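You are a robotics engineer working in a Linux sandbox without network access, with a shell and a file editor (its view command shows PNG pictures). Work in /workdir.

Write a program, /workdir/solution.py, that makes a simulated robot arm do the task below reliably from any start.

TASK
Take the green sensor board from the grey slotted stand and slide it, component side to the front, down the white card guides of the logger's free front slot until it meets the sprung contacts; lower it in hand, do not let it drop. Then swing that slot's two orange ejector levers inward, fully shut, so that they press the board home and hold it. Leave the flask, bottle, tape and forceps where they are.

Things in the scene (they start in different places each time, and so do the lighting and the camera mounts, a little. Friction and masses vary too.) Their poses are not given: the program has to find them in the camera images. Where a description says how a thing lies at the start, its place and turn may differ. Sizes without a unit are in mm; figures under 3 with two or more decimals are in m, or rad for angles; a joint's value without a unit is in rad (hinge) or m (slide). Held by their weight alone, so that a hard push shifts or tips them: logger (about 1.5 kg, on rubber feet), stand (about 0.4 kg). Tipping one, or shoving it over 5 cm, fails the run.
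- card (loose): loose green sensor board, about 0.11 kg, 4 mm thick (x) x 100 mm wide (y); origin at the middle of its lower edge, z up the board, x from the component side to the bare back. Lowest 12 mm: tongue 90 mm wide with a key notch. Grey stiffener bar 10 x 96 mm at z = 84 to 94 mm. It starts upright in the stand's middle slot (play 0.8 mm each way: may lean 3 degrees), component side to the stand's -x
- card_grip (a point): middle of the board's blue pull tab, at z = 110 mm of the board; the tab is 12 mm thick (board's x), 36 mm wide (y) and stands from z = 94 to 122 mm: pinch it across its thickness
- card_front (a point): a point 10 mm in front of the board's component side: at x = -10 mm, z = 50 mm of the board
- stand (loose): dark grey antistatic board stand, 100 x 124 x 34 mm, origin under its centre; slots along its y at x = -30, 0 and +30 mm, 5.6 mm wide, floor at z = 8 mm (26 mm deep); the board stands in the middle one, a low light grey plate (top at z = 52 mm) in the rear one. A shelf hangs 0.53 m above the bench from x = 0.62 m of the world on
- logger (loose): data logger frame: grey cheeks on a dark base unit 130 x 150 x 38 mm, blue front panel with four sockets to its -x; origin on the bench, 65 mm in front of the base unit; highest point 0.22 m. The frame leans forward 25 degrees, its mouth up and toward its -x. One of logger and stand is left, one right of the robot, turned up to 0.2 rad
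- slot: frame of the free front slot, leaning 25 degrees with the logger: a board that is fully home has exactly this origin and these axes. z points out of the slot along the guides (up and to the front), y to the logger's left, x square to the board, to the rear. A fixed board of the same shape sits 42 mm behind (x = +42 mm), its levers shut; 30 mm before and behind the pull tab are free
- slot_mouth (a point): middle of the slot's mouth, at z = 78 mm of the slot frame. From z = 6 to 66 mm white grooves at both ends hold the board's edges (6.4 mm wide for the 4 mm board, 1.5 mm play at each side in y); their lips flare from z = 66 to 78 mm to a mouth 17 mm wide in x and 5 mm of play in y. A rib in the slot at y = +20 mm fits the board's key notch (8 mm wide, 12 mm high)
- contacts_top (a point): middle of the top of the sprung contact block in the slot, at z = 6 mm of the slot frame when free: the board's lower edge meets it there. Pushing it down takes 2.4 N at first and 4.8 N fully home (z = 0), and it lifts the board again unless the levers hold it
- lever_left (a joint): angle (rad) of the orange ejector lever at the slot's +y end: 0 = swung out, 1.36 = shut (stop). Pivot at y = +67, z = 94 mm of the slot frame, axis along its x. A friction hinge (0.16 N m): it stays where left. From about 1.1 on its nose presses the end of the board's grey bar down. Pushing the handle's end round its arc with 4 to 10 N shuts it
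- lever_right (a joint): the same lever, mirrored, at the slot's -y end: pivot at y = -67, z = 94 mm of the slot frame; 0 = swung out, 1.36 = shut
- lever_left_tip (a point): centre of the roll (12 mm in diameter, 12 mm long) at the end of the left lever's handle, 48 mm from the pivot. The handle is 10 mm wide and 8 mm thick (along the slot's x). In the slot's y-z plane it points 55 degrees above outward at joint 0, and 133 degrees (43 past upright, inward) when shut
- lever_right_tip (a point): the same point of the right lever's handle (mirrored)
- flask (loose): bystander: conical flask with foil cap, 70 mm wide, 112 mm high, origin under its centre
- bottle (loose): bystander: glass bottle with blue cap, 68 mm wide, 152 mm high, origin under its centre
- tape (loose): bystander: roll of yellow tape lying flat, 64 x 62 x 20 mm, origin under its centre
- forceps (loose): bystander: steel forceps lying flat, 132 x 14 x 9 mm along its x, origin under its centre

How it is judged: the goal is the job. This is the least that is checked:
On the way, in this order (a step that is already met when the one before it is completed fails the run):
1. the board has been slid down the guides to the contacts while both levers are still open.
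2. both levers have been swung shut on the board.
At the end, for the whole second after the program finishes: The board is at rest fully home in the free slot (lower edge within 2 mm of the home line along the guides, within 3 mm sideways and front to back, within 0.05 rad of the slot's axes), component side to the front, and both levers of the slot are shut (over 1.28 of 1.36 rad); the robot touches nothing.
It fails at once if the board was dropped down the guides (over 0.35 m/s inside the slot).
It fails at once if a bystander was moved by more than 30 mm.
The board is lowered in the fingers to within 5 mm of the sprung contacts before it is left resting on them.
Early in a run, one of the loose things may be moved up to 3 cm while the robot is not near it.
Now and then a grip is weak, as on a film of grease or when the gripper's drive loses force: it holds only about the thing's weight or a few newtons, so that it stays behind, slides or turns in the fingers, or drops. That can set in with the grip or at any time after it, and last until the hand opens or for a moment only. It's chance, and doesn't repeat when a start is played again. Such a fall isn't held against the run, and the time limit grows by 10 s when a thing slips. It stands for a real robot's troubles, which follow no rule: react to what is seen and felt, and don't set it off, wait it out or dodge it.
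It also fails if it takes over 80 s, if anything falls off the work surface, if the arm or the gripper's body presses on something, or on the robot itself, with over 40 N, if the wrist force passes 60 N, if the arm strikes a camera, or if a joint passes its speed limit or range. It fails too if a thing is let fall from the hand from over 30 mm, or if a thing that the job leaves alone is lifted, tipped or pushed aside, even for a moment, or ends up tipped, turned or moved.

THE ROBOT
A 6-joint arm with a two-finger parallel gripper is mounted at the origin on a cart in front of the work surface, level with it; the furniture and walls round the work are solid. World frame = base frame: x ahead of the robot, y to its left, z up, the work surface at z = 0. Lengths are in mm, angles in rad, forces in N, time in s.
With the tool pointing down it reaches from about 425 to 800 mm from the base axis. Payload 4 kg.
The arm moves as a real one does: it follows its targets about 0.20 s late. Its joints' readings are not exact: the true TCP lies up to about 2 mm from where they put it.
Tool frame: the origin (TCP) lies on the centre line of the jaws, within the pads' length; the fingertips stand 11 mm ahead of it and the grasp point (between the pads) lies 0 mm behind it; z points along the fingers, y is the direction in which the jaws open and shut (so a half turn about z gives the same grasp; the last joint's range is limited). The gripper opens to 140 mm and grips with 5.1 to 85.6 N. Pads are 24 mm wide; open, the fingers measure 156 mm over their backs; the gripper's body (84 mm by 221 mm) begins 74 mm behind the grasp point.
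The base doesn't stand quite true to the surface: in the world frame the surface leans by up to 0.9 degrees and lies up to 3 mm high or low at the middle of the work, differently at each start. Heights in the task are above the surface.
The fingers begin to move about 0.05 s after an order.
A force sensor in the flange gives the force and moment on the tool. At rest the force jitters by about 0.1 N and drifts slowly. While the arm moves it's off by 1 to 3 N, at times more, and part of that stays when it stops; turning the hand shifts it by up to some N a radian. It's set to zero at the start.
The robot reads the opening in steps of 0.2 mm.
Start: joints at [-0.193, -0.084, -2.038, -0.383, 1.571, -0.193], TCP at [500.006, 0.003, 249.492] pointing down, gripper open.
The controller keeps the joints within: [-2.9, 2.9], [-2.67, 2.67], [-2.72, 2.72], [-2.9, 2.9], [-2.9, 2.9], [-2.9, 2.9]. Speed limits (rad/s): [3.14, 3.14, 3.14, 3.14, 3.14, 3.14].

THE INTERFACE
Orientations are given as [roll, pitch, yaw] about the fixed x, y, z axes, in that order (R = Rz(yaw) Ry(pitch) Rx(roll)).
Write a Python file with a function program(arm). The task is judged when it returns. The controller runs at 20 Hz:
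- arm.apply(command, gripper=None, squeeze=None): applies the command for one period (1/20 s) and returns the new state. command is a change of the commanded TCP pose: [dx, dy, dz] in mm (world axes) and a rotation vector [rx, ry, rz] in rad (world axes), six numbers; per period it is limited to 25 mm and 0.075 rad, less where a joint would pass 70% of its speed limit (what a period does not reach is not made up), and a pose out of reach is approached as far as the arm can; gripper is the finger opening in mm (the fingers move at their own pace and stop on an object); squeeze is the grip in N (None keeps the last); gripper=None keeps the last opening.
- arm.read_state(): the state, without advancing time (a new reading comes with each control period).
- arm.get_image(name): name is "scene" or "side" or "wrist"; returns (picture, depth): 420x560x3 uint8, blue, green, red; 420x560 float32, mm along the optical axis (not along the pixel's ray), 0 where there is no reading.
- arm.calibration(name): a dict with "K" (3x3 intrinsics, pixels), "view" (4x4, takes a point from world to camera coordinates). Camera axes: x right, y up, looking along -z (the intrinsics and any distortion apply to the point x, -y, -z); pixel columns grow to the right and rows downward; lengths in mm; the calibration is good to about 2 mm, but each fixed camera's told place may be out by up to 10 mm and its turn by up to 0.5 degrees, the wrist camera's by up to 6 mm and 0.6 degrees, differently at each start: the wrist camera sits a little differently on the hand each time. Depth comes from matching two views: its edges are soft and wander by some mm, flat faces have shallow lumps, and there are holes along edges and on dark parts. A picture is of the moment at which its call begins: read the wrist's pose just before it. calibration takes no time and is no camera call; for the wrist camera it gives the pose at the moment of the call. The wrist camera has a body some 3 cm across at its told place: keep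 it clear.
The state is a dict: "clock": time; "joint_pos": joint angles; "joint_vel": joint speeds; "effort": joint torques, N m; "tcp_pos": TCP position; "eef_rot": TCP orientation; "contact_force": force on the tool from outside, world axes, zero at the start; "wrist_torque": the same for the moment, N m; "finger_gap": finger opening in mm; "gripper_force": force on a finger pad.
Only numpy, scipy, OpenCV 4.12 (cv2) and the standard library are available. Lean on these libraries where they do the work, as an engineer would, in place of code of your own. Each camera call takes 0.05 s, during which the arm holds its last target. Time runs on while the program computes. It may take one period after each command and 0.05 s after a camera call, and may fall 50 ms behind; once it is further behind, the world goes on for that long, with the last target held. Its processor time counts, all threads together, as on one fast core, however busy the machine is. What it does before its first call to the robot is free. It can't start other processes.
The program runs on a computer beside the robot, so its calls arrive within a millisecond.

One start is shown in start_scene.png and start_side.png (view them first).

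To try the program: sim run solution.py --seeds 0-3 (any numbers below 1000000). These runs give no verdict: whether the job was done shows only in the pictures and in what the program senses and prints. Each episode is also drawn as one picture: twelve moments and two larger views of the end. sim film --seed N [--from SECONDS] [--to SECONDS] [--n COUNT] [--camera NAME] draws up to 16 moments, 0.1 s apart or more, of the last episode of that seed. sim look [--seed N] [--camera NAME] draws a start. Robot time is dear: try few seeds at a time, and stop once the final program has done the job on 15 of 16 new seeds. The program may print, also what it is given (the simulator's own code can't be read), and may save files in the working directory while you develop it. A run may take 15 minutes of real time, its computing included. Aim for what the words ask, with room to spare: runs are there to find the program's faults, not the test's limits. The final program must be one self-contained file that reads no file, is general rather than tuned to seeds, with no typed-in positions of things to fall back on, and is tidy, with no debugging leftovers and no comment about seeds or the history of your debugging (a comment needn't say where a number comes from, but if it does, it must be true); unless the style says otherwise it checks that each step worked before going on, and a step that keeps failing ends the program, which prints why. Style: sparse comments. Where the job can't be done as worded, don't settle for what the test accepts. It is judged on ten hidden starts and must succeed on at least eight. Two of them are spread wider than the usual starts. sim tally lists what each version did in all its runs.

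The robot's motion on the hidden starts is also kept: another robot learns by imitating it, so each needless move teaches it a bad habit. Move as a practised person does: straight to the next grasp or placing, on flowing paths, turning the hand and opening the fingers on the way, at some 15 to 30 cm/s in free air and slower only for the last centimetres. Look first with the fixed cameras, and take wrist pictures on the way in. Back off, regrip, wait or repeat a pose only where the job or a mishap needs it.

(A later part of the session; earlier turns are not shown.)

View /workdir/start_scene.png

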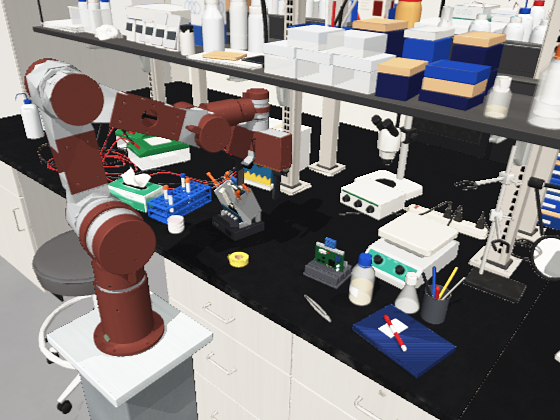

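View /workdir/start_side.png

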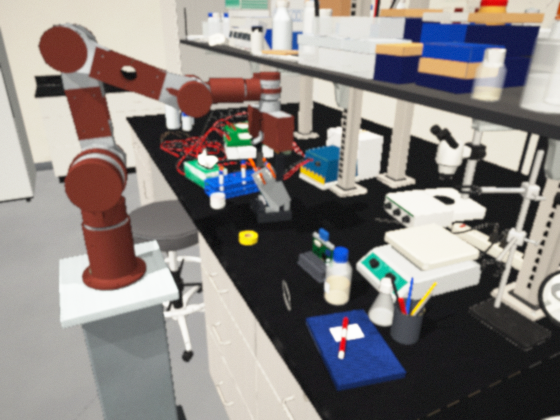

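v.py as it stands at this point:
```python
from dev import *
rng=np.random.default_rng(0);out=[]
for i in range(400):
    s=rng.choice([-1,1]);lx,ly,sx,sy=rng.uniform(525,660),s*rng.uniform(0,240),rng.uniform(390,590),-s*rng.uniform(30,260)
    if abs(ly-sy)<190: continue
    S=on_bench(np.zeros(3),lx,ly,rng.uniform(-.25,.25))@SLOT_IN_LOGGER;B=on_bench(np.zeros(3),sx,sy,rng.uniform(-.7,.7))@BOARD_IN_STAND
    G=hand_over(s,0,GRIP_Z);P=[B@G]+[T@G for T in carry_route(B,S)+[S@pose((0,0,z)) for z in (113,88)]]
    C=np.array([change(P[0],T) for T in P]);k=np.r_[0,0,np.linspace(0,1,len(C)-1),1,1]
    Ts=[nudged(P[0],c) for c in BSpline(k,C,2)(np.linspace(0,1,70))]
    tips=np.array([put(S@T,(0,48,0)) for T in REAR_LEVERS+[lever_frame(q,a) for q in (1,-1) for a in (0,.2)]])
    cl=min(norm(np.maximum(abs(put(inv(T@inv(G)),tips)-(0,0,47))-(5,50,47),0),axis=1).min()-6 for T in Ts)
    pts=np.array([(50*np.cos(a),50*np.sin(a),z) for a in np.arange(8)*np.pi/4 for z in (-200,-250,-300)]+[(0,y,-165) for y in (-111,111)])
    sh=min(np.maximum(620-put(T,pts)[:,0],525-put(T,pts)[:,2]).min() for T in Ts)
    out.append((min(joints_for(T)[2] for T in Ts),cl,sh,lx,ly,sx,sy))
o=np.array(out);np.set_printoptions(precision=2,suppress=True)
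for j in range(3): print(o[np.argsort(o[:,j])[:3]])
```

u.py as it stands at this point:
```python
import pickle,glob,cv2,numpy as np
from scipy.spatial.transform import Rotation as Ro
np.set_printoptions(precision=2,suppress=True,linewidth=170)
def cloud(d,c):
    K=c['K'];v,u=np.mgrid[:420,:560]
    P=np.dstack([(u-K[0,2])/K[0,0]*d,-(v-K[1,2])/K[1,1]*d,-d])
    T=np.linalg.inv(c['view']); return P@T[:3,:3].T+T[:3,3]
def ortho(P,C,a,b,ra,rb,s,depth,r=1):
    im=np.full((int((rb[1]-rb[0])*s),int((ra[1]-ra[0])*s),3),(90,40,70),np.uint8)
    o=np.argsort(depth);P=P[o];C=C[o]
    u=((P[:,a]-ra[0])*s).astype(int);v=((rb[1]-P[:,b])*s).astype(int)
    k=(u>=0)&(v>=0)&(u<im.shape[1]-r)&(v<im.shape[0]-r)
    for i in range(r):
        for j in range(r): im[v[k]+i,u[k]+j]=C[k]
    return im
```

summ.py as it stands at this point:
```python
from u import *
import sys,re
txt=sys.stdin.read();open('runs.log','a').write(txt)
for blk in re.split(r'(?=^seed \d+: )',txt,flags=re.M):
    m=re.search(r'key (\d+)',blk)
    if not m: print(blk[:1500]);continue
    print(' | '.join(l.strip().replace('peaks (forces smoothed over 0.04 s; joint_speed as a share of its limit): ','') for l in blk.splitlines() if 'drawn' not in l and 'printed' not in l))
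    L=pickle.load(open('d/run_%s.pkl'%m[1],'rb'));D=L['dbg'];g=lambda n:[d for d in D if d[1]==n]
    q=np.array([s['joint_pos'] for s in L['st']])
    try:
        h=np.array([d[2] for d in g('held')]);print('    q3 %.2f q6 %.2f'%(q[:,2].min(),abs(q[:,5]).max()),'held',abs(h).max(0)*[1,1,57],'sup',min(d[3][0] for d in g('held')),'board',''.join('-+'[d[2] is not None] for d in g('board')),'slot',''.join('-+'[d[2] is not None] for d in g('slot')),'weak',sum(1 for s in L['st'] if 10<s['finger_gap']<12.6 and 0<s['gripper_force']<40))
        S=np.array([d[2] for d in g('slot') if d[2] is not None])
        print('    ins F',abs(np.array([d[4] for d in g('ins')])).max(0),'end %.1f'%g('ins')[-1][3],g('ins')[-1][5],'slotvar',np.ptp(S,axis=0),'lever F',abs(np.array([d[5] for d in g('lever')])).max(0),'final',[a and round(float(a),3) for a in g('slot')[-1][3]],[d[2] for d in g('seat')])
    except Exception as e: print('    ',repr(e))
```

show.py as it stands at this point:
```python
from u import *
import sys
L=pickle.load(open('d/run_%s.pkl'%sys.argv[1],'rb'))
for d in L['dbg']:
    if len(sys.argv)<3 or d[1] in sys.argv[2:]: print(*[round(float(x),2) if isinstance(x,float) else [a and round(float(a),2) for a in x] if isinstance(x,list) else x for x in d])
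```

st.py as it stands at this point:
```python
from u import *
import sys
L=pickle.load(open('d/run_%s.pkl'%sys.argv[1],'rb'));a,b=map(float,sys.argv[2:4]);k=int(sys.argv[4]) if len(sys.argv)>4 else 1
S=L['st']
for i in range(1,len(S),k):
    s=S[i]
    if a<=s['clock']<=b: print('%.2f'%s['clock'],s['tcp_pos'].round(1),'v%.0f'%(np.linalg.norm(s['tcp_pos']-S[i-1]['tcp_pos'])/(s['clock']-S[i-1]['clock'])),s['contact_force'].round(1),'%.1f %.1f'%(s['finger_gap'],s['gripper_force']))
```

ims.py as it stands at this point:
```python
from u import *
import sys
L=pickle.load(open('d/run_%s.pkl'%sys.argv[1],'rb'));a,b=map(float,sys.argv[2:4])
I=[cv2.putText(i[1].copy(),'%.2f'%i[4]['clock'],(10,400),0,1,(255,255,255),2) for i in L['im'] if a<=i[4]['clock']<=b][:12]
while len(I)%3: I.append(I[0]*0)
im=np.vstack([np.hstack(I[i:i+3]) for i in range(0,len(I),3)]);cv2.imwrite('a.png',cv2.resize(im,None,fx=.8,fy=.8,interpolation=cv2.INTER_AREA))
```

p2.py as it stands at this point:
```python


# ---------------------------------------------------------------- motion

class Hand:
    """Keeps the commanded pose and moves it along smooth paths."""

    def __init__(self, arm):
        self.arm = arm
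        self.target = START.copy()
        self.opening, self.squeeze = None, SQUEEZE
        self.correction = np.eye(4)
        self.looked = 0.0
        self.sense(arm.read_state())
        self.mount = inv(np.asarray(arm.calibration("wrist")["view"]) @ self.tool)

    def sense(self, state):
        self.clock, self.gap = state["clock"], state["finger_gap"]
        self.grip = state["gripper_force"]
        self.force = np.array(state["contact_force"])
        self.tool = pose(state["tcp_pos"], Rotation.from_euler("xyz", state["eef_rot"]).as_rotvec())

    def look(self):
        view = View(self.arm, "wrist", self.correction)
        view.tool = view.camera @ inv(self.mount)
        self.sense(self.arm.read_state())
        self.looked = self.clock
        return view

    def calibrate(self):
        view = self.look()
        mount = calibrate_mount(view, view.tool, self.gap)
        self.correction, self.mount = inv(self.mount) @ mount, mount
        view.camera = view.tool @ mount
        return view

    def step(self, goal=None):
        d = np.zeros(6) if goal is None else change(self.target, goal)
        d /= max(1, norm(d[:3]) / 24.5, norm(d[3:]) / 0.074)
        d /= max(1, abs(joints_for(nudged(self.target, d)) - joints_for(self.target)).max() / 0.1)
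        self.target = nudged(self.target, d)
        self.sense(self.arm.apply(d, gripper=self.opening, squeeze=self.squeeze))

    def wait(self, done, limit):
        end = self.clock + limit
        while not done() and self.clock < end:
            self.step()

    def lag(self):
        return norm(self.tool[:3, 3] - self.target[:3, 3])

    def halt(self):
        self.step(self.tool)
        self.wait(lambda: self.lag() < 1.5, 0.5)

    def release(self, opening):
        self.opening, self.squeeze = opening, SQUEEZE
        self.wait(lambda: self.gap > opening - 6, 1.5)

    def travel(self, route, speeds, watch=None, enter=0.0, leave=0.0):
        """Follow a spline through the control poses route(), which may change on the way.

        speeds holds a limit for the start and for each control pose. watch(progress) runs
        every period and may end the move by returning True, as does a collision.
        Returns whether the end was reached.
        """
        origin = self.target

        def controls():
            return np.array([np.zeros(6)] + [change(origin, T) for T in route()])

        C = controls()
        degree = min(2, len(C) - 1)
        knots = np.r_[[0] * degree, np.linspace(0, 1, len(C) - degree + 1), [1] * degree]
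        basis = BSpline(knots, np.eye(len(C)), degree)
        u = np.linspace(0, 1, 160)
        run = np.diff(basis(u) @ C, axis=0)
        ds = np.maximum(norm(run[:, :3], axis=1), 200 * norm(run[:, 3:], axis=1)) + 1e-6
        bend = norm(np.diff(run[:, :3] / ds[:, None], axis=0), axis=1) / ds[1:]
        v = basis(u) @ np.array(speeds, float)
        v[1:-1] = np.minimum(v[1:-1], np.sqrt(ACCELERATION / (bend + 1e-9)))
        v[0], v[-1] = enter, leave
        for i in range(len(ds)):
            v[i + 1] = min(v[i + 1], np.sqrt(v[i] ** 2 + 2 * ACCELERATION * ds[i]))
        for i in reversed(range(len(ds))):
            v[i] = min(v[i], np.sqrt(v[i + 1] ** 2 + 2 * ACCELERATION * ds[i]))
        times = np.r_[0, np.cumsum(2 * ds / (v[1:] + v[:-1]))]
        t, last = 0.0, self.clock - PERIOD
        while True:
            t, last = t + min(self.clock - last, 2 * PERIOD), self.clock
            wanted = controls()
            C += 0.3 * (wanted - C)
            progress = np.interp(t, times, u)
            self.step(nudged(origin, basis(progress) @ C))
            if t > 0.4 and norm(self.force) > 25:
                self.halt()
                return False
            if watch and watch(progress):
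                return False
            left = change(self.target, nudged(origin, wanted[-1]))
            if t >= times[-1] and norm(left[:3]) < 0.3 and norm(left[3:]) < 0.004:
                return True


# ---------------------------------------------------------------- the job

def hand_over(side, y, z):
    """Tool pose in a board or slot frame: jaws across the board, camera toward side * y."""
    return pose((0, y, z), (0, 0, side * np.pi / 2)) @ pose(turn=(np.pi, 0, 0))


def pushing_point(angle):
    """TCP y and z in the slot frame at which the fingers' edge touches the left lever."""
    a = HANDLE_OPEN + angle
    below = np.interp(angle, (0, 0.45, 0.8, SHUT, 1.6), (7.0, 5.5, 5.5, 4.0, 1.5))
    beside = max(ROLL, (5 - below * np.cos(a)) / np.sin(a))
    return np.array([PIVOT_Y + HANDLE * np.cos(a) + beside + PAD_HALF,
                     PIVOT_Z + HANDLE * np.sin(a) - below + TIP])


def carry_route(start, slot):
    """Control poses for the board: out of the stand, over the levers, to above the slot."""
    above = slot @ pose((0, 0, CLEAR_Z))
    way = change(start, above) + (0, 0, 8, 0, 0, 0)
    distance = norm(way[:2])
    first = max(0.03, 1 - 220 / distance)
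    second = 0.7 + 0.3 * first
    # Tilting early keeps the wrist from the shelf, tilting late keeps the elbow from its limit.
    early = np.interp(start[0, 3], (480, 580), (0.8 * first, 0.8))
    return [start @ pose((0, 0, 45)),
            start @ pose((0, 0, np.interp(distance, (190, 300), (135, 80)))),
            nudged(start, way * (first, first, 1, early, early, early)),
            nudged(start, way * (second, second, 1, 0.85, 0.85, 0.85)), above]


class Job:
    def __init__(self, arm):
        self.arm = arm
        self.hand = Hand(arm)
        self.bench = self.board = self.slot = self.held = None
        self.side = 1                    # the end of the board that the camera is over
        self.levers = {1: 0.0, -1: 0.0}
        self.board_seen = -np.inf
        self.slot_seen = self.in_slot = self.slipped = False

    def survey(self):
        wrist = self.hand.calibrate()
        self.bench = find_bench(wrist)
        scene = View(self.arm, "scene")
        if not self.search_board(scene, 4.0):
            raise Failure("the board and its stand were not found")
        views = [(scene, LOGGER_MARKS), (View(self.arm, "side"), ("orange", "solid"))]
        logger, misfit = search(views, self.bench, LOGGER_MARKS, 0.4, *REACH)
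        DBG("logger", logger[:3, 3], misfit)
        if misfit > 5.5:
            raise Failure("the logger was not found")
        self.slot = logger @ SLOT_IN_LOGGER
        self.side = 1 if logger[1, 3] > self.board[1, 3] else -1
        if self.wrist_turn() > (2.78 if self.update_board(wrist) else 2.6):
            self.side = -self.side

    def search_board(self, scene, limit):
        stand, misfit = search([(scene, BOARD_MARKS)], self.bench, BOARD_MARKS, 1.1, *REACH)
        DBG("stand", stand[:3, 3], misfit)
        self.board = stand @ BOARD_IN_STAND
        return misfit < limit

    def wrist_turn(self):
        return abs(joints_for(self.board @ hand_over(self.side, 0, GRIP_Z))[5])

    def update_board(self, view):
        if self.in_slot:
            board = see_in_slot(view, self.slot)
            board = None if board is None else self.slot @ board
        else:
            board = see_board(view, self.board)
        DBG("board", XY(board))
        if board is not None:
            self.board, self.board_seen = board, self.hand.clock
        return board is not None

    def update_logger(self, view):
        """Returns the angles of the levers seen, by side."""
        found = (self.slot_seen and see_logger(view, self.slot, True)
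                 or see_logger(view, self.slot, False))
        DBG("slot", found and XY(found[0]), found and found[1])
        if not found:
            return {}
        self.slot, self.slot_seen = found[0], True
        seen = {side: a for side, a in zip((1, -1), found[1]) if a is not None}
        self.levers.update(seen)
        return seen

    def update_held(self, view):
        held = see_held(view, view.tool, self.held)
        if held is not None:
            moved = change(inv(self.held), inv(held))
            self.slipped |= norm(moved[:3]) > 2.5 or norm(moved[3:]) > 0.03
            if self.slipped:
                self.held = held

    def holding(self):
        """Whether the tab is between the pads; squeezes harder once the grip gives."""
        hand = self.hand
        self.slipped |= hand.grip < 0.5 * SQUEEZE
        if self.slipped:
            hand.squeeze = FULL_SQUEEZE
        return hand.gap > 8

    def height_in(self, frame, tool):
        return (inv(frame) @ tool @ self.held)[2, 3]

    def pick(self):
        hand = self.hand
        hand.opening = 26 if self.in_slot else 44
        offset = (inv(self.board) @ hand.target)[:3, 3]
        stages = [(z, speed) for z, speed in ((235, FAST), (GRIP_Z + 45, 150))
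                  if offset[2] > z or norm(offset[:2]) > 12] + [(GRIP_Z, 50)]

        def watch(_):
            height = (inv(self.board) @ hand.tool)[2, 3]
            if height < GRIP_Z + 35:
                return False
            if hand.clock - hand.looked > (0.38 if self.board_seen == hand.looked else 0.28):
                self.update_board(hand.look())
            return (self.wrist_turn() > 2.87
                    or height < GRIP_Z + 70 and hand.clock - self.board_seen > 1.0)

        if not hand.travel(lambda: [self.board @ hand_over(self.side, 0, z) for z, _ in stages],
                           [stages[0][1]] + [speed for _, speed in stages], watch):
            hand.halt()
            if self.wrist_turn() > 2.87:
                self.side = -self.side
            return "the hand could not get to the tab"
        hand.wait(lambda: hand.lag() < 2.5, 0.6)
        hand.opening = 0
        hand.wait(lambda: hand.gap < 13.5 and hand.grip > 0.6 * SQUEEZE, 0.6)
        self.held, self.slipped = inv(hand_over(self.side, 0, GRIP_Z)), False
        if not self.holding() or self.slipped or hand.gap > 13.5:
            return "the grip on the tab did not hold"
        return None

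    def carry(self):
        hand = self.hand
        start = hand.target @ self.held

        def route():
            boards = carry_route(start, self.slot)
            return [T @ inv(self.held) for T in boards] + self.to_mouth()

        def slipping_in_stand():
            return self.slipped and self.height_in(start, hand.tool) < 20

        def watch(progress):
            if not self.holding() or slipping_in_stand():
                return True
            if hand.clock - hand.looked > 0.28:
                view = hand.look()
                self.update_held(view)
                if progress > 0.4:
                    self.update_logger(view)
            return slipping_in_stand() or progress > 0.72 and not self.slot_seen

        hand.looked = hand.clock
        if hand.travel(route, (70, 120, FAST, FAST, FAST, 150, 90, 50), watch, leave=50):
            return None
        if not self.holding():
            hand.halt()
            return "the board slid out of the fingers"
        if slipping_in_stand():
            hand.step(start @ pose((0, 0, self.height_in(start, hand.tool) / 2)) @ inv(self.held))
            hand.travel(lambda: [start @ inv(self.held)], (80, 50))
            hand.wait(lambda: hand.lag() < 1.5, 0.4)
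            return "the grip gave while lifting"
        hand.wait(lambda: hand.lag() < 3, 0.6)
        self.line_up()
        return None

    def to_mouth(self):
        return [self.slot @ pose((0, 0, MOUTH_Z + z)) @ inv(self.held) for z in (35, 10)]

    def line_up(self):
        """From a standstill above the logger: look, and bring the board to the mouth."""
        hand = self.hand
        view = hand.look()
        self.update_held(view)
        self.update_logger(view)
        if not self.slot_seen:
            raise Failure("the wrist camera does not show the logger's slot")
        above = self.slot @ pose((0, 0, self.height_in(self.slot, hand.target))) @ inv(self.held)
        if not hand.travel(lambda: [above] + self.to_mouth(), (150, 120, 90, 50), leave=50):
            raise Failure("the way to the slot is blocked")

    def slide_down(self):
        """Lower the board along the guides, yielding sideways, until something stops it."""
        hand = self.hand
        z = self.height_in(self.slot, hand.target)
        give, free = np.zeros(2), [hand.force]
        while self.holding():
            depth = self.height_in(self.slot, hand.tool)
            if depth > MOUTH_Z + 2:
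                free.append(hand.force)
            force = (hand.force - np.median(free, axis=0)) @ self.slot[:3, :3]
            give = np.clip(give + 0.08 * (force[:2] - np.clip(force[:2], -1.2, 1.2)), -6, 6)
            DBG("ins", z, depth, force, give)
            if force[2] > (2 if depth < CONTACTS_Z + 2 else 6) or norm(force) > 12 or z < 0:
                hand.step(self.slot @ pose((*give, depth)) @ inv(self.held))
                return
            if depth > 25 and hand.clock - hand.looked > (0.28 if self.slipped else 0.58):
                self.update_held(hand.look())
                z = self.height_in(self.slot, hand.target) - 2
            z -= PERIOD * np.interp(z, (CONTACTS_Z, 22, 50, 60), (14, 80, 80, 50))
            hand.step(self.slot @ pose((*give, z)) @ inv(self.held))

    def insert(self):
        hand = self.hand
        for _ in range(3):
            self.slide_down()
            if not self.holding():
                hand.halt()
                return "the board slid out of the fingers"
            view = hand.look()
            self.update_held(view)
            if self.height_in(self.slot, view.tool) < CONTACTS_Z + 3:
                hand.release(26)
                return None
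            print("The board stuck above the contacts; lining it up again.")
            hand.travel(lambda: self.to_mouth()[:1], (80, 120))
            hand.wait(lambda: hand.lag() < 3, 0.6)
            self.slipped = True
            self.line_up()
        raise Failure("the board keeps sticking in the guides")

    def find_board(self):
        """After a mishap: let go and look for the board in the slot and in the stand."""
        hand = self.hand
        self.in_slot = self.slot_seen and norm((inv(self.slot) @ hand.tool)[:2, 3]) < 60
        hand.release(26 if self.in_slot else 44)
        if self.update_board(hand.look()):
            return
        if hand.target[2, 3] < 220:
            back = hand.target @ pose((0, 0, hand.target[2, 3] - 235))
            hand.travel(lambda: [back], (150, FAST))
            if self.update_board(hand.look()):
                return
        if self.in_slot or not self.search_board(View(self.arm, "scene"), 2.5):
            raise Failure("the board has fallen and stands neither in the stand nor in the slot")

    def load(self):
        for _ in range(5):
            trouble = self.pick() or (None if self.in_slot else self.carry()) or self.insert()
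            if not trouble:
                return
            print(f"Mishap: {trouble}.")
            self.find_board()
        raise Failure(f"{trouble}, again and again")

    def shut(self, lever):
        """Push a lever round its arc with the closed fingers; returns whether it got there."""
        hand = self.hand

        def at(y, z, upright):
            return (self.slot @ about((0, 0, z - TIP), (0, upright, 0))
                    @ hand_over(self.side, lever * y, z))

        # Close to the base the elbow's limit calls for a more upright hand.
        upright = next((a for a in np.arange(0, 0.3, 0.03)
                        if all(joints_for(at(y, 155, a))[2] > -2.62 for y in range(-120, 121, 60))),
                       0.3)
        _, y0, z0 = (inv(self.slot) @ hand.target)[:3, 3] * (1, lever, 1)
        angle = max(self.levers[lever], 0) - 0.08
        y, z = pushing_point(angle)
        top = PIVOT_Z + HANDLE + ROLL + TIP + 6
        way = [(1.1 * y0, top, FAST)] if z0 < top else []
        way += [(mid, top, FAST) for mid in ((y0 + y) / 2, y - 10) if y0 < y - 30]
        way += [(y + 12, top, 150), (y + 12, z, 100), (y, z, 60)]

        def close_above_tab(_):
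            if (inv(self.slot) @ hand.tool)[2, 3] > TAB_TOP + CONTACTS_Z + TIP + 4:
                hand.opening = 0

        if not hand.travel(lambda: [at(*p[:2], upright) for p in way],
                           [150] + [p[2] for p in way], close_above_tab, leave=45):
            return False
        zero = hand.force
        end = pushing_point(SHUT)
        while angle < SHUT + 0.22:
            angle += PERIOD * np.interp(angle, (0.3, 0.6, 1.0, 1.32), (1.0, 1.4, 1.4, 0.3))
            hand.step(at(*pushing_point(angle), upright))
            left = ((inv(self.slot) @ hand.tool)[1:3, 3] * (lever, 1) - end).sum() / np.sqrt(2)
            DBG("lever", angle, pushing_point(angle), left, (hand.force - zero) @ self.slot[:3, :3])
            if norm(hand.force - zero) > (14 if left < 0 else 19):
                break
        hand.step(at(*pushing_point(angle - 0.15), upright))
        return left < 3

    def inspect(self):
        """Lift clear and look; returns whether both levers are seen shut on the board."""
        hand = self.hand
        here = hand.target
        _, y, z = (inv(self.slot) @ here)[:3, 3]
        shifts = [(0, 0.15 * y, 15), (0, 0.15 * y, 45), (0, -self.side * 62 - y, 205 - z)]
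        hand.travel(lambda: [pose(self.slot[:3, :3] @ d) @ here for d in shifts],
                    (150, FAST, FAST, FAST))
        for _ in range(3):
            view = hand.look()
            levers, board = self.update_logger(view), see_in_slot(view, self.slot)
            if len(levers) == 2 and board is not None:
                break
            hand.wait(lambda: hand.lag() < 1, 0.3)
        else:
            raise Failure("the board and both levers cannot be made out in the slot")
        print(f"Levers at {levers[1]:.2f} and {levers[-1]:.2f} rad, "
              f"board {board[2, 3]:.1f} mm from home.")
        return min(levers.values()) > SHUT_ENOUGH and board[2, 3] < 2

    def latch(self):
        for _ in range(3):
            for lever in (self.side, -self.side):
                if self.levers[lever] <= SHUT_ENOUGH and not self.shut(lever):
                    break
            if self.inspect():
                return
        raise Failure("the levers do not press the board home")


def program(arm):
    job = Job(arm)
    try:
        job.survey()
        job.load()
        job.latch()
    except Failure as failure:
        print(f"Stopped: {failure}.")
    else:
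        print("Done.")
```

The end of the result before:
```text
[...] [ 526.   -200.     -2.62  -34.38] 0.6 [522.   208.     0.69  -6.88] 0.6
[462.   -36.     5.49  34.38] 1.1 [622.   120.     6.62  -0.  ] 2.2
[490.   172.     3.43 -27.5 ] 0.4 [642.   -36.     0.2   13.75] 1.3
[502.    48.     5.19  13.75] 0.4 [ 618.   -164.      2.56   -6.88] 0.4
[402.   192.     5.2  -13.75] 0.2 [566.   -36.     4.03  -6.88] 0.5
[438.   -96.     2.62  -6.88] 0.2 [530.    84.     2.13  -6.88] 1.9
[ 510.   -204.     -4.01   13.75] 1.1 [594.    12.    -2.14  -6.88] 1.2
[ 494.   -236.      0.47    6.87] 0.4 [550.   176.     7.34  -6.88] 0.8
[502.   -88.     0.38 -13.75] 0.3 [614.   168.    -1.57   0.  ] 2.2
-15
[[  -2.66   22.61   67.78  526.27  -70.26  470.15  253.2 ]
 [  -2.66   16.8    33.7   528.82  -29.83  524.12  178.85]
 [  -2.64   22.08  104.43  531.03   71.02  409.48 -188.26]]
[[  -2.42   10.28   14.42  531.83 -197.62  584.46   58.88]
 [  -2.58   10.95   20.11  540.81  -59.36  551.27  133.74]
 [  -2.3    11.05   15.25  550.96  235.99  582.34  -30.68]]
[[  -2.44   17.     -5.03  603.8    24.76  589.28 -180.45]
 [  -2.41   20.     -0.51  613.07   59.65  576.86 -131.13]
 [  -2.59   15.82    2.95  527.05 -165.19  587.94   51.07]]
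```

```bash
cd /workdir; python3 - <<'E'
s=open('p2.py').read()
old="start @ pose((0, 0, np.interp(distance, (190, 300), (135, 80)))),"
assert old in s
s=s.replace(old,"start @ pose((0, 0, lift), (0, -0.2 * far, 0)),")
s=s.replace("    early = np.interp(start[0, 3], (480, 580), (0.8 * first, 0.8))\n","""    far = np.interp(start[0, 3], (490, 580), (0, 1))
    early = 0.8 * (first + far * (1 - first))
    lift = np.interp(distance, (190, 300), (135, 80))
""")
open('p2.py','w').write(s)
E
python3 v.py | tail -3
python3 - <<'E'
from u import *
o=pickle.load(open('d/start_360269.pkl','rb'));im,d,c=o['scene'];P=cloud(d,c)[d>0]
P=P[(abs(P[:,0]-510)<70)&(abs(P[:,1])<125)&(P[:,2]>230)&(P[:,2]<620)]
for z in range(240,600,20):
    q=P[abs(P[:,2]-z-10)<10]
    if len(q)>5: print(z-246,len(q),np.percentile(q[:,0],(3,97))-498,np.percentile(q[:,1],(3,97)))
E
cat > inj.py <<'E'

_mode={360269:'lift',359020:'slot',366415:'flip',374944:'jam',366136:'slot_hi'}
_ap=_R.apply;_J=[None];_S={}
_sv=Job.survey
def _survey(s):
    _J[0]=s;_S['m']=_mode.get(int(abs(_A[0].calibration('scene')['view'][0][3])*1000));print('inject',_S['m']);_sv(s)
    if _S['m']=='flip': s.side=-s.side
Job.survey=_survey
def _apply(s,c,gripper=None,squeeze=None):
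    j=_J[0];m=_S['m']
    if j.held is not None and 'done' not in _S:
        h=j.hand
        if m=='lift' and j.height_in(j.board,h.tool)>10: _S['on']=1
        if m in('slot','slot_hi') and j.slot_seen and norm((inv(j.slot)@h.tool)[:2,3])<10 and j.height_in(j.slot,h.tool)<(14 if m=='slot' else 60): _S['on']=1
        if 'on' in _S:
            if gripper>20: _S['done']=1
            else: gripper=13 if _S.setdefault('t',h.clock)>h.clock-.3 else 0;squeeze=5.1
    return _ap(s,c,gripper,squeeze)
_R.apply=_apply
_ul=Job.update_logger
def _upd(s,v):
    r=_ul(s,v)
    if _S['m']=='jam' and not s.slipped and s.slot_seen: s.slot=s.slot@pose((0,7,0))
    return r
Job.update_logger=_upd
E
cat p1.py p2.py rec.py > dev.py; cat dev.py inj.py > devi.py; sim run devi.py --seeds 2-5 | python3 summ.py;  sim run devi.py --seeds 20 | python3 summ.py
```

```text
[[  -2.44   17.     -5.03  603.8    24.76  589.28 -180.45]
 [  -2.41   20.     -0.51  613.07   59.65  576.86 -131.13]
 [  -2.59   15.82    2.95  527.05 -165.19  587.94   51.07]]
-6 49 [-7.99 67.78] [-71.71 100.34]
14 56 [-9.05 61.72] [-75.24 101.67]
34 53 [-8.29 42.4 ] [-76.23 100.17]
54 56 [-16.67  34.42] [-84.56  90.09]
74 147 [-45.21  23.44] [-99.39  96.15]
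94 380 [-43.75  11.91] [-100.93   95.62]
114 410 [-32.81  15.78] [-99.68  88.13]
134 390 [-31.7   11.04] [-100.09   75.27]
154 389 [-31.06  20.33] [-101.11   69.39]
174 452 [-31.03  29.31] [-101.42   59.66]
194 161 [-38.72  25.88] [-23.53  45.31]
214 111 [-55.28  11.32] [-26.88  13.29]
234 151 [-56.18  10.62] [-28.76  -9.55]
254 171 [-55.7   10.53] [-25.52   0.99]
274 259 [-50.26  17.06] [-27.1   16.36]
294 46 [-25.49  24.51] [-5.26 29.12]

seed 2: ran (18.32 s, 0.07 s of it while the program computed) | {'wrist_N': 18.92, 'joint_speed': 0.39} | key 366415 | inject flip | Levers at 1.36 and 1.36 rad, board -0.3 mm from home. | Done.
    q3 -2.61 q6 2.24 held [0.43 0.72 0.5 ] sup 67.0 board --+++++ slot ---++ weak 0
    ins F [0.76 0.82 2.3 ] end 6.4 [0. 0.] slotvar [0.25 0.39 0.55 0.3 ] lever F [ 3.46  6.26 15.33] final [1.358, 1.357] [array([-0.32,  0.53, -0.33])]
seed 3: ran (18.78 s, 0.08 s of it while the program computed) | {'wrist_N': 31.46, 'joint_speed': 0.52} | key 360269 | inject lift | Mishap: the grip gave while lifting. | Levers at 1.36 and 1.36 rad, board -0.2 mm from home. | Done.
    q3 -2.61 q6 1.92 held [0.67 0.75 0.46] sup 69.0 board --+++++ slot --+++++ weak 5
    ins F [1.78 0.86 2.94] end 5.5 [0.05 0.  ] slotvar [0.4  0.27 0.29 0.13] lever F [ 2.65  6.51 17.1 ] final [1.364, 1.363] [array([-1.21, -0.97, -0.25])]
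seed 4: ran (18.06 s, 0.06 s of it while the program computed) | {'wrist_N': 20.46, 'joint_speed': 0.59} | key 366136 | inject slot_hi | Mishap: the board slid out of the fingers. | Levers at 1.36 and 1.36 rad, board -0.3 mm from home. | Done.
    q3 -2.46 q6 1.94 held [5.9  7.85 4.95] sup 45.0 board ++-+++ slot -+++++ weak 70
    ins F [1.41 2.19 2.51] end 2.2 [0. 0.] slotvar [0.27 0.67 0.42 0.41] lever F [ 3.4   6.98 15.98] final [1.356, 1.359] [array([-0.29, -1.21,  1.88]), array([-0.88, -0.47, -0.33])]
seed 5: ran (18.01 s, 0.06 s of it while the program computed) | {'wrist_N': 17.12, 'joint_speed': 0.57} | key 359020 | inject slot | Mishap: the grip gave while lifting. | Levers at 1.36 and 1.36 rad, board -0.2 mm from home. | Done. | 4 run
    q3 -2.64 q6 1.55 held [0.63 3.31 0.74] sup 51.0 board ++-+++ slot --++++ weak 14
    ins F [1.46 0.76 2.75] end 2.4 [-0.02  0.  ] slotvar [0.26 0.34 0.37 0.2 ] lever F [ 3.71  6.86 14.72] final [1.362, 1.365] [array([-0.88, -0.14, -0.22])]

seed 20: ran (20.02 s, 0.07 s of it while the program computed) | {'wrist_N': 19.21, 'joint_speed': 0.54} | key 374944 | inject jam | Mishap: the grip gave while lifting. | The board stuck above the contacts; lining it up again. | Levers at 1.36 and 1.36 rad, board -0.4 mm from home. | Done. | 1 run
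    q3 -2.61 q6 1.84 held [0.24 0.4  0.72] sup 65.0 board +--++++ slot -+++++ weak 9
    ins F [ 1.98  1.76 11.19] end 6.1 [0. 0.] slotvar [0.6  0.55 0.51 0.14] lever F [ 3.37  7.83 15.17] final [1.356, 1.362] [array([-1.13,  0.18, -0.44])]
```

```bash
cd /workdir; for k in 359020 374944 360269; do echo == $k; python3 show.py $k held board | head -16; python3 st.py $k 2.6 4.6 | cut -c1-90; done; python3 show.py 366136 held seat | tail -8; python3 st.py 366136 7 10 3; python3 ims.py 360269 2 7
```

View /workdir/a.png

```text
== 359020
0.15 board [469.56 190.45  12.96  14.85]
0.5 board [469.48 190.69  12.8   15.15]
0.95 board None
1.3 board [469.16 190.28  12.46  13.74]
1.75 board [469.1  189.85  12.36  13.92]
3.55 board [469.11 190.65  12.19  14.87]
4.3 held [ 0.17 -0.08 -0.01] [145.   0.  15.]
4.65 held [ 0.12  0.03 -0.  ] [145.   0.  11.]
5.0 held [ 0.18 -0.   -0.  ] [146.   0.  11.]
5.35 held [ 0.15 -0.09 -0.01] [143.   0.  21.]
5.7 held [ 0.09  0.04 -0.01] [147.   0.  20.]
6.05 held [ 0.06  0.09 -0.01] [146.   0.  11.]
6.4 held [ 0.03  0.12 -0.  ] [51.  0. 11.]
6.75 held [ 0.14  0.   -0.01] [150.   0.  14.]
7.4 held [ 0.06  0.15 -0.  ] [148.   0.  11.]
7.75 held [ 0.06 -0.14 -0.01] [147.   0.  13.]
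2.60 [469.9 188.3 118.5] v5 [ 3.1 -1.5  0.4] 30.2 0.0
2.65 [469.8 188.3 118.3] v5 [ 2.9 -1.7  0.5] 19.9 0.0
2.70 [469.8 188.3 118.1] v3 [ 3.4 -1.4  0.1] 11.8 49.9
2.75 [469.9 188.3 118.1] v1 [ 2.3 -1.6  1.6] 11.8 49.9
2.80 [469.9 188.3 118.2] v1 [ 2.4 -1.7  1.4] 11.8 49.9
2.85 [469.7 188.3 118.1] v4 [ 3.5 -1.2  0.7] 11.8 49.9
2.90 [468.9 188.1 118.2] v17 [ 4.  -1.3 -1.2] 12.0 11.8
2.95 [468.  188.  119.3] v27 [ 3.8 -1.  -1.9] 12.0 5.1
3.00 [469.1 188.3 122. ] v59 [ 3.1 -2.3  0.6] 12.0 4.6
3.05 [470.1 188.6 122.7] v27 [ 2.7 -1.1  1.9] 12.0 4.6
3.10 [469.7 188.3 121.1] v33 [ 2.2 -1.2  0.2] 12.0 4.6
3.15 [469.7 188.4 119.9] v25 [ 2.7 -1.4  0.4] 12.0 4.6
3.20 [469.7 188.4 119.1] v17 [ 3.2 -1.8  0.8] 12.0 4.6
3.25 [469.6 188.3 118.5] v13 [ 3.1 -1.3  0.5] 12.0 4.6
3.30 [469.6 188.4 118.2] v6 [ 2.9 -1.4  1. ] 12.0 4.6
3.35 [469.5 188.3 117.8] v7 [ 2.8 -1.4  0.2] 16.7 0.0
3.40 [469.4 188.3 117.6] v6 [ 2.7 -1.6 -0.1] 25.8 0.0
3.45 [469.4 188.3 117.5] v1 [ 2.8 -1.7 -0.1] 35.9 0.0
3.50 [469.4 188.3 117.5] v1 [ 3.1 -1.6 -0.3] 41.2 0.0
3.60 [469.4 188.3 117.5] v0 [ 2.7 -1.4 -0.3] 43.6 0.0
3.65 [469.4 188.3 117.4] v1 [ 2.8 -1.3 -0.4] 43.8 0.0
3.70 [469.4 188.3 117.4] v1 [ 3.  -1.3 -0. ] 44.0 0.0
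3.75 [469.4 188.4 117.3] v3 [ 2.9 -1.7 -0. ] 44.0 0.0
3.80 [469.2 188.6 117.1] v6 [ 3.  -1.8 -0.1] 39.2 0.0
3.85 [469.2 188.7 117. ] v4 [ 2.6 -1.9 -0.1] 30.2 0.0
3.90 [469.1 188.8 116.9] v2 [ 2.7 -1.5 -0.1] 19.9 0.0
3.95 [469.1 188.8 116.9] v1 [ 1.8 -1.9  1.1] 11.8 49.9
4.00 [469.1 188.8 116.9] v0 [ 2.7 -1.7  0.4] 11.8 49.9
4.05 [469.1 188.8 116.9] v0 [ 2.5 -1.9  0.7] 11.8 49.9
4.10 [468.9 188.9 117. ] v4 [ 3.  -1.3 -0.6] 11.8 49.9
4.15 [468.5 188.8 117.5] v14 [ 3.3 -1.5 -1.9] 11.8 49.9
4.20 [468.4 188.7 119.4] v37 [ 2.9 -1.5 -1.6] 11.8 49.9
4.25 [468.6 188.8 122.3] v60 [ 3.2 -0.8 -1.1] 11.8 49.9
4.35 [469.3 188.9 129.9] v76 [ 2.8 -1.2 -0.2] 11.8 49.9
4.40 [469.3 189.  133.3] v68 [ 4.  -1.1 -1. ] 11.8 49.9
4.45 [468.9 188.7 137.4] v82 [ 3.  -0.6 -1.4] 11.8 49.9
4.50 [469.  189.  142.9] v109 [ 2.7 -0.7 -1.5] 11.8 49.9
4.55 [469.3 188.9 148.9] v120 [ 2.6 -1.8 -1.1] 11.8 49.9
4.60 [469.3 188.9 155. ] v123 [ 3.4 -1.3 -1.4] 11.8 49.9
== 374944
0.15 board [433.1  -87.98   8.52  -9.14]
0.5 board None
0.85 board None
1.2 board [433.68 -88.1    8.83  -9.03]
1.65 board [434.23 -88.     8.8   -8.87]
2.1 board [434.45 -88.26   9.02  -8.51]
3.6 board [434.27 -88.19   9.13  -9.03]
4.3 held [0.16 0.23 0.  ] [127.   0.  26.]
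4.65 held [0.04 0.15 0.  ] [120.   0.  22.]
5.0 held [0.12 0.17 0.  ] [125.   0.  18.]
5.35 held [0.1  0.17 0.  ] [126.   0.  24.]
5.7 held [0.24 0.26 0.  ] [126.   0.  21.]
6.05 held [0.21 0.2  0.  ] [195.   0.  26.]
6.4 held [0.19 0.26 0.  ] [125.   0.  27.]
6.75 held [ 0.12  0.26 -0.  ] [189.   0.  21.]
7.4 held [ 0.12  0.34 -0.  ] [65.  0. 13.]
2.60 [433.4 -87.4 115. ] v9 [-4.4 -4.5  0. ] 39.2 0.0
2.65 [433.6 -87.4 114.8] v6 [-3.8 -4.5 -0.2] 30.2 0.0
2.70 [433.7 -87.5 114.6] v4 [-3.8 -4.4  0. ] 19.9 0.0
2.75 [433.8 -87.5 114.5] v3 [-4.3 -4.3  1.4] 11.8 50.0
2.80 [433.9 -87.6 114.6] v3 [-4.3 -4.1  1.3] 11.8 50.0
2.85 [433.9 -87.6 114.5] v0 [-4.  -4.3  1.2] 11.8 50.0
2.90 [433.7 -87.5 114.6] v5 [-2.9 -4.5  0. ] 11.8 50.0
2.95 [432.9 -87.2 114.7] v17 [-2.2 -4.5 -1.4] 12.0 11.9
3.00 [432.5 -87.  116.2] v30 [-3.5 -4.7 -1.1] 12.0 3.7
3.05 [433.6 -87.3 118.9] v59 [-3.5 -4.8  2.1] 12.0 3.1
3.10 [434.5 -87.9 119.3] v23 [-3.5 -4.5  2.4] 12.1 3.0
3.15 [434.1 -87.8 117.7] v33 [-3.9 -4.5  0.4] 12.0 3.0
3.20 [433.9 -87.6 116.4] v28 [-4.2 -4.5  0.1] 12.0 3.0
3.25 [433.9 -87.7 115.5] v18 [-3.2 -4.7  0.3] 12.0 3.0
3.30 [433.9 -87.6 115. ] v10 [-3.1 -4.8  0.6] 12.0 3.0
3.35 [433.9 -87.7 114.6] v7 [-3.2 -4.7  0.7] 12.0 3.0
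3.40 [433.8 -87.6 114.4] v6 [-3.4 -4.7  0.4] 16.7 0.0
3.45 [433.7 -87.6 114.2] v4 [-3.2 -4.9  0.5] 25.8 0.0
3.50 [433.8 -87.6 114.2] v1 [-3.4 -4.9  0.6] 35.9 0.0
3.55 [433.8 -87.6 114.2] v1 [-3.7 -4.6  0.5] 41.2 0.0
3.65 [433.8 -87.6 114.1] v1 [-3.2 -4.7  0.6] 43.6 0.0
3.70 [433.8 -87.6 114.1] v1 [-3.1 -4.8  0.6] 43.8 0.0
3.75 [433.7 -87.6 114. ] v1 [-3.1 -5.   0.6] 44.0 0.0
3.80 [433.7 -87.5 114. ] v1 [-3.2 -4.9  0.6] 39.2 0.0
3.85 [433.6 -87.5 114. ] v1 [-3.7 -5.   0.8] 30.2 0.0
3.90 [433.6 -87.5 113.9] v1 [-3.9 -5.1  0.5] 19.9 0.0
3.95 [433.6 -87.5 113.9] v0 [-4.5 -5.   2. ] 11.8 50.0
4.00 [433.6 -87.5 113.9] v1 [-3.8 -4.9  0.6] 11.8 50.0
4.05 [433.5 -87.5 113.9] v2 [-3.1 -4.8 -0.2] 11.8 50.0
4.10 [433.  -87.3 114. ] v11 [-3.3 -5.  -1.3] 11.8 50.0
4.15 [432.5 -87.  114.5] v17 [-2.9 -4.9 -2. ] 11.8 50.0
4.20 [432.3 -86.9 116.3] v37 [-2.9 -5.1 -1.9] 11.8 50.0
4.25 [432.5 -87.1 119.2] v58 [-3.  -4.9 -1.2] 11.8 50.0
4.35 [433.3 -87.3 126.7] v75 [-3.3 -4.1 -1. ] 11.8 50.0
4.40 [433.2 -87.4 130.1] v67 [-2.7 -4.9 -1.2] 11.8 50.0
4.45 [432.6 -87.1 133.9] v76 [-3.7 -4.7 -2.5] 11.8 50.0
4.50 [432.7 -87.  139. ] v103 [-3.3 -4.4 -1.4] 11.8 50.0
4.55 [432.9 -87.3 144.7] v115 [-3.  -3.9 -0.6] 11.8 50.0
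4.60 [433.  -87.2 150.6] v117 [-2.9 -4.3 -1.8] 11.8 50.0
== 360269
0.15 board None
0.4 board None
0.75 board [ 458.61 -126.52    5.9    -9.  ]
1.2 board [ 458.68 -126.77    6.1    -8.5 ]
1.65 board [ 459.28 -126.53    6.13   -7.79]
2.1 board [ 459.43 -126.67    6.14   -7.78]
3.15 held [-0.03 -0.75  0.  ] [128.   0.  22.]
4.35 board [ 461.61 -125.93    6.16   -9.88]
5.2 held [ 0.41 -0.03  0.  ] [202.   0.  26.]
5.55 held [ 0.42 -0.06  0.01] [203.   0.  27.]
5.9 held [0.45 0.06 0.  ] [203.   0.  27.]
6.25 held [ 0.43 -0.07  0.  ] [201.   0.  18.]
6.6 held [0.56 0.09 0.  ] [201.   0.  22.]
6.95 held [0.55 0.05 0.  ] [126.   0.  27.]
7.3 held [0.51 0.02 0.  ] [196.   0.  28.]
7.65 held [ 0.5  -0.09  0.01] [195.   0.  22.]
2.60 [ 458.3 -128.   112.5] v11 [-1.7 -0.1 -0.6] 44.0 0.0
2.65 [ 458.4 -127.9  112.3] v6 [-1.7  0.  -0.5] 39.2 0.0
2.70 [ 458.4 -127.8  112.1] v4 [-2.1 -0.1 -0.7] 30.2 0.0
2.75 [ 458.4 -127.8  111.9] v4 [-2.1 -0.2 -0.5] 19.9 0.0
2.80 [ 458.4 -127.7  111.8] v2 [-1.6 -0.7 -0.4] 11.8 50.0
2.85 [ 458.5 -127.7  111.8] v1 [-2.1 -0.2  1.1] 11.8 50.0
2.90 [ 458.5 -127.7  111.8] v1 [-1.9 -0.3  1. ] 11.8 50.0
2.95 [ 458.2 -127.6  111.8] v5 [-1.3 -0.4 -0.7] 11.8 50.0
3.00 [ 457.5 -127.1  112. ] v18 [-0.9 -0.5 -2.1] 11.8 50.0
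3.05 [ 457.  -126.7  113.2] v29 [-1.1 -0.2 -2.5] 11.8 50.0
3.10 [ 457.  -126.8  116. ] v55 [-2.1 -0.6 -2. ] 11.8 50.0
3.20 [ 457.7 -127.1  123.7] v78 [-1.5 -0.1 -1.1] 11.8 50.0
3.25 [ 457.8 -127.3  127.3] v72 [-1.2 -1.  -2.2] 12.0 5.1
3.30 [ 457.4 -127.1  131.4] v84 [-2.1 -0.4 -2. ] 12.7 0.0
3.35 [ 459.4 -127.6  136.7] v113 [-2.2  0.3  2. ] 12.9 0.0
3.40 [ 461.  -128.8  137.3] v42 [-0.8 -1.2  2.9] 12.9 0.0
3.45 [ 462.3 -129.3  135.7] v43 [-5.4  2.1 16.4] 13.1 6.6
3.50 [ 464.4 -129.7  135. ] v44 [-6.8  4.1 27.1] 12.5 13.4
3.55 [ 463.3 -130.   130.2] v98 [ 0.1 -0.5  4.5] 12.7 0.0
3.60 [ 459.1 -128.6  122.1] v184 [-5.4 -0.6  6.1] 12.1 5.2
3.65 [ 460.1 -128.5  120.2] v44 [-1.9 -0.3 11.2] 12.3 5.2
3.70 [ 461.  -128.9  118.7] v34 [-1.9  0.2 10.9] 12.5 5.2
3.75 [ 460.8 -128.8  117. ] v35 [-2.4  0.7 10.7] 12.7 5.2
3.80 [ 460.7 -128.9  115.9] v23 [-2.3  0.2 10.6] 12.7 5.2
3.85 [ 460.7 -128.8  115.2] v13 [-2.8 -0.1 10.3] 12.7 5.1
3.90 [ 460.7 -128.9  114.9] v7 [-2.5  0.1 10.6] 12.7 5.1
3.95 [ 460.8 -128.9  114.7] v3 [-2.2  0.2 10.4] 12.7 5.1
4.00 [ 460.9 -128.9  114.7] v2 [-2.4  0.5 10.9] 12.7 5.2
4.05 [ 461.  -128.9  114.7] v1 [-2.6  0.4 11. ] 12.7 5.2
4.10 [ 460.8 -129.1  114.7] v5 [-7.6  2.  18.3] 12.0 49.5
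4.15 [ 459.8 -128.4  113.2] v39 [-0.7 -0.9 -0.2] 16.9 0.0
4.20 [ 458.1 -127.5  111.1] v57 [-1.9  0.1 -1.8] 25.8 0.0
4.25 [ 458.1 -127.4  111.1] v2 [-1.6  0.2 -0.2] 35.9 0.0
4.30 [ 458.2 -127.7  111.3] v6 [-1.4 -0.4  0.2] 41.2 0.0
4.40 [ 458.1 -127.5  111.1] v3 [-1.9 -0.4 -0.1] 43.6 0.0
4.45 [ 458.2 -127.6  111.2] v4 [-1.9 -0.6  0.2] 43.8 0.0
4.50 [ 458.1 -127.4  111.1] v6 [-2.1 -0.2 -0.1] 44.0 0.0
4.55 [ 458.1 -127.3  110.7] v7 [-2.  -0.3 -0.3] 44.0 0.0
4.60 [ 458.5 -127.1  110.7] v9 [-1.6 -0.3 -0.1] 44.0 0.0
5.85 held [-0.07 -0.12  0.  ] [145.   0.  24.]
6.2 held [ 0.08  0.13 -0.  ] [137.   0.  17.]
6.55 held [ 0.03  0.02 -0.  ] [45.  0. 21.]
6.9 held [ 0.11 -0.04 -0.  ] [92.  0. 21.]
7.25 held [ 5.9  -7.85 -0.09] [57.  0. 17.]
8.05 seat [-0.29 -1.21  1.88] [98.  0.]
9.2 held [-0.28  4.   -0.01] [97.  0. 13.]
16.7 seat [-0.88 -0.47 -0.33] [83.  0.]
7.05 [520.9 224.6 226.3] v43 [ 3.  -0.3  0.7] 12.0 18.0
7.20 [525.1 223.7 217.4] v73 [ 3.  -0.8  0.6] 12.9 0.0
7.40 [531.2 222.6 206. ] v60 [2.8 0.1 1.9] 13.1 0.0
7.55 [535.3 217.8 197.5] v43 [-6.9 -0.1 18. ] 1.5 9.9
7.70 [536.1 217.8 198.3] v9 [ 0.1 -0.   7.3] 0.6 3.9
7.85 [534.9 218.  198.7] v8 [ 2.2 -0.1  3.8] 0.4 1.9
8.00 [534.7 217.6 199.2] v8 [ 3.4 -0.5  3.2] 21.7 0.9
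8.20 [533.9 217.8 198.2] v2 [ 3.5 -0.8  0.5] 25.9 0.0
8.35 [535.1 218.2 194.5] v38 [ 3.2 -0.5  0.7] 25.9 0.0
8.50 [536.9 218.7 187.5] v49 [ 2.4 -0.7  0.5] 25.9 0.0
8.65 [539.1 219.1 180.5] v49 [ 3.4 -1.1  0.6] 25.9 0.0
8.80 [540.5 219.4 174.5] v31 [ 3.5 -0.6  0.5] 25.9 0.0
8.95 [541.3 219.5 173.4] v4 [ 2.  -1.3  1.3] 12.1 0.9
9.10 [541.8 219.5 173.3] v7 [ 2.5 -1.3  2.8] 11.8 49.9
9.30 [543.6 220.6 173.7] v10 [ 3.2 -0.8  0.7] 16.6 0.0
9.45 [543.6 220.4 173.9] v3 [ 3.3 -1.   0.7] 25.6 0.0
9.60 [542.5 220.1 177.6] v43 [ 3.8 -1.2  0.1] 25.9 0.0
9.75 [536.5 222.5 191. ] v131 [ 3.7 -1.2  0.4] 25.9 0.0
9.90 [529.4 231.  211.9] v150 [ 1.5 -1.4  1.4] 25.9 0.0
```

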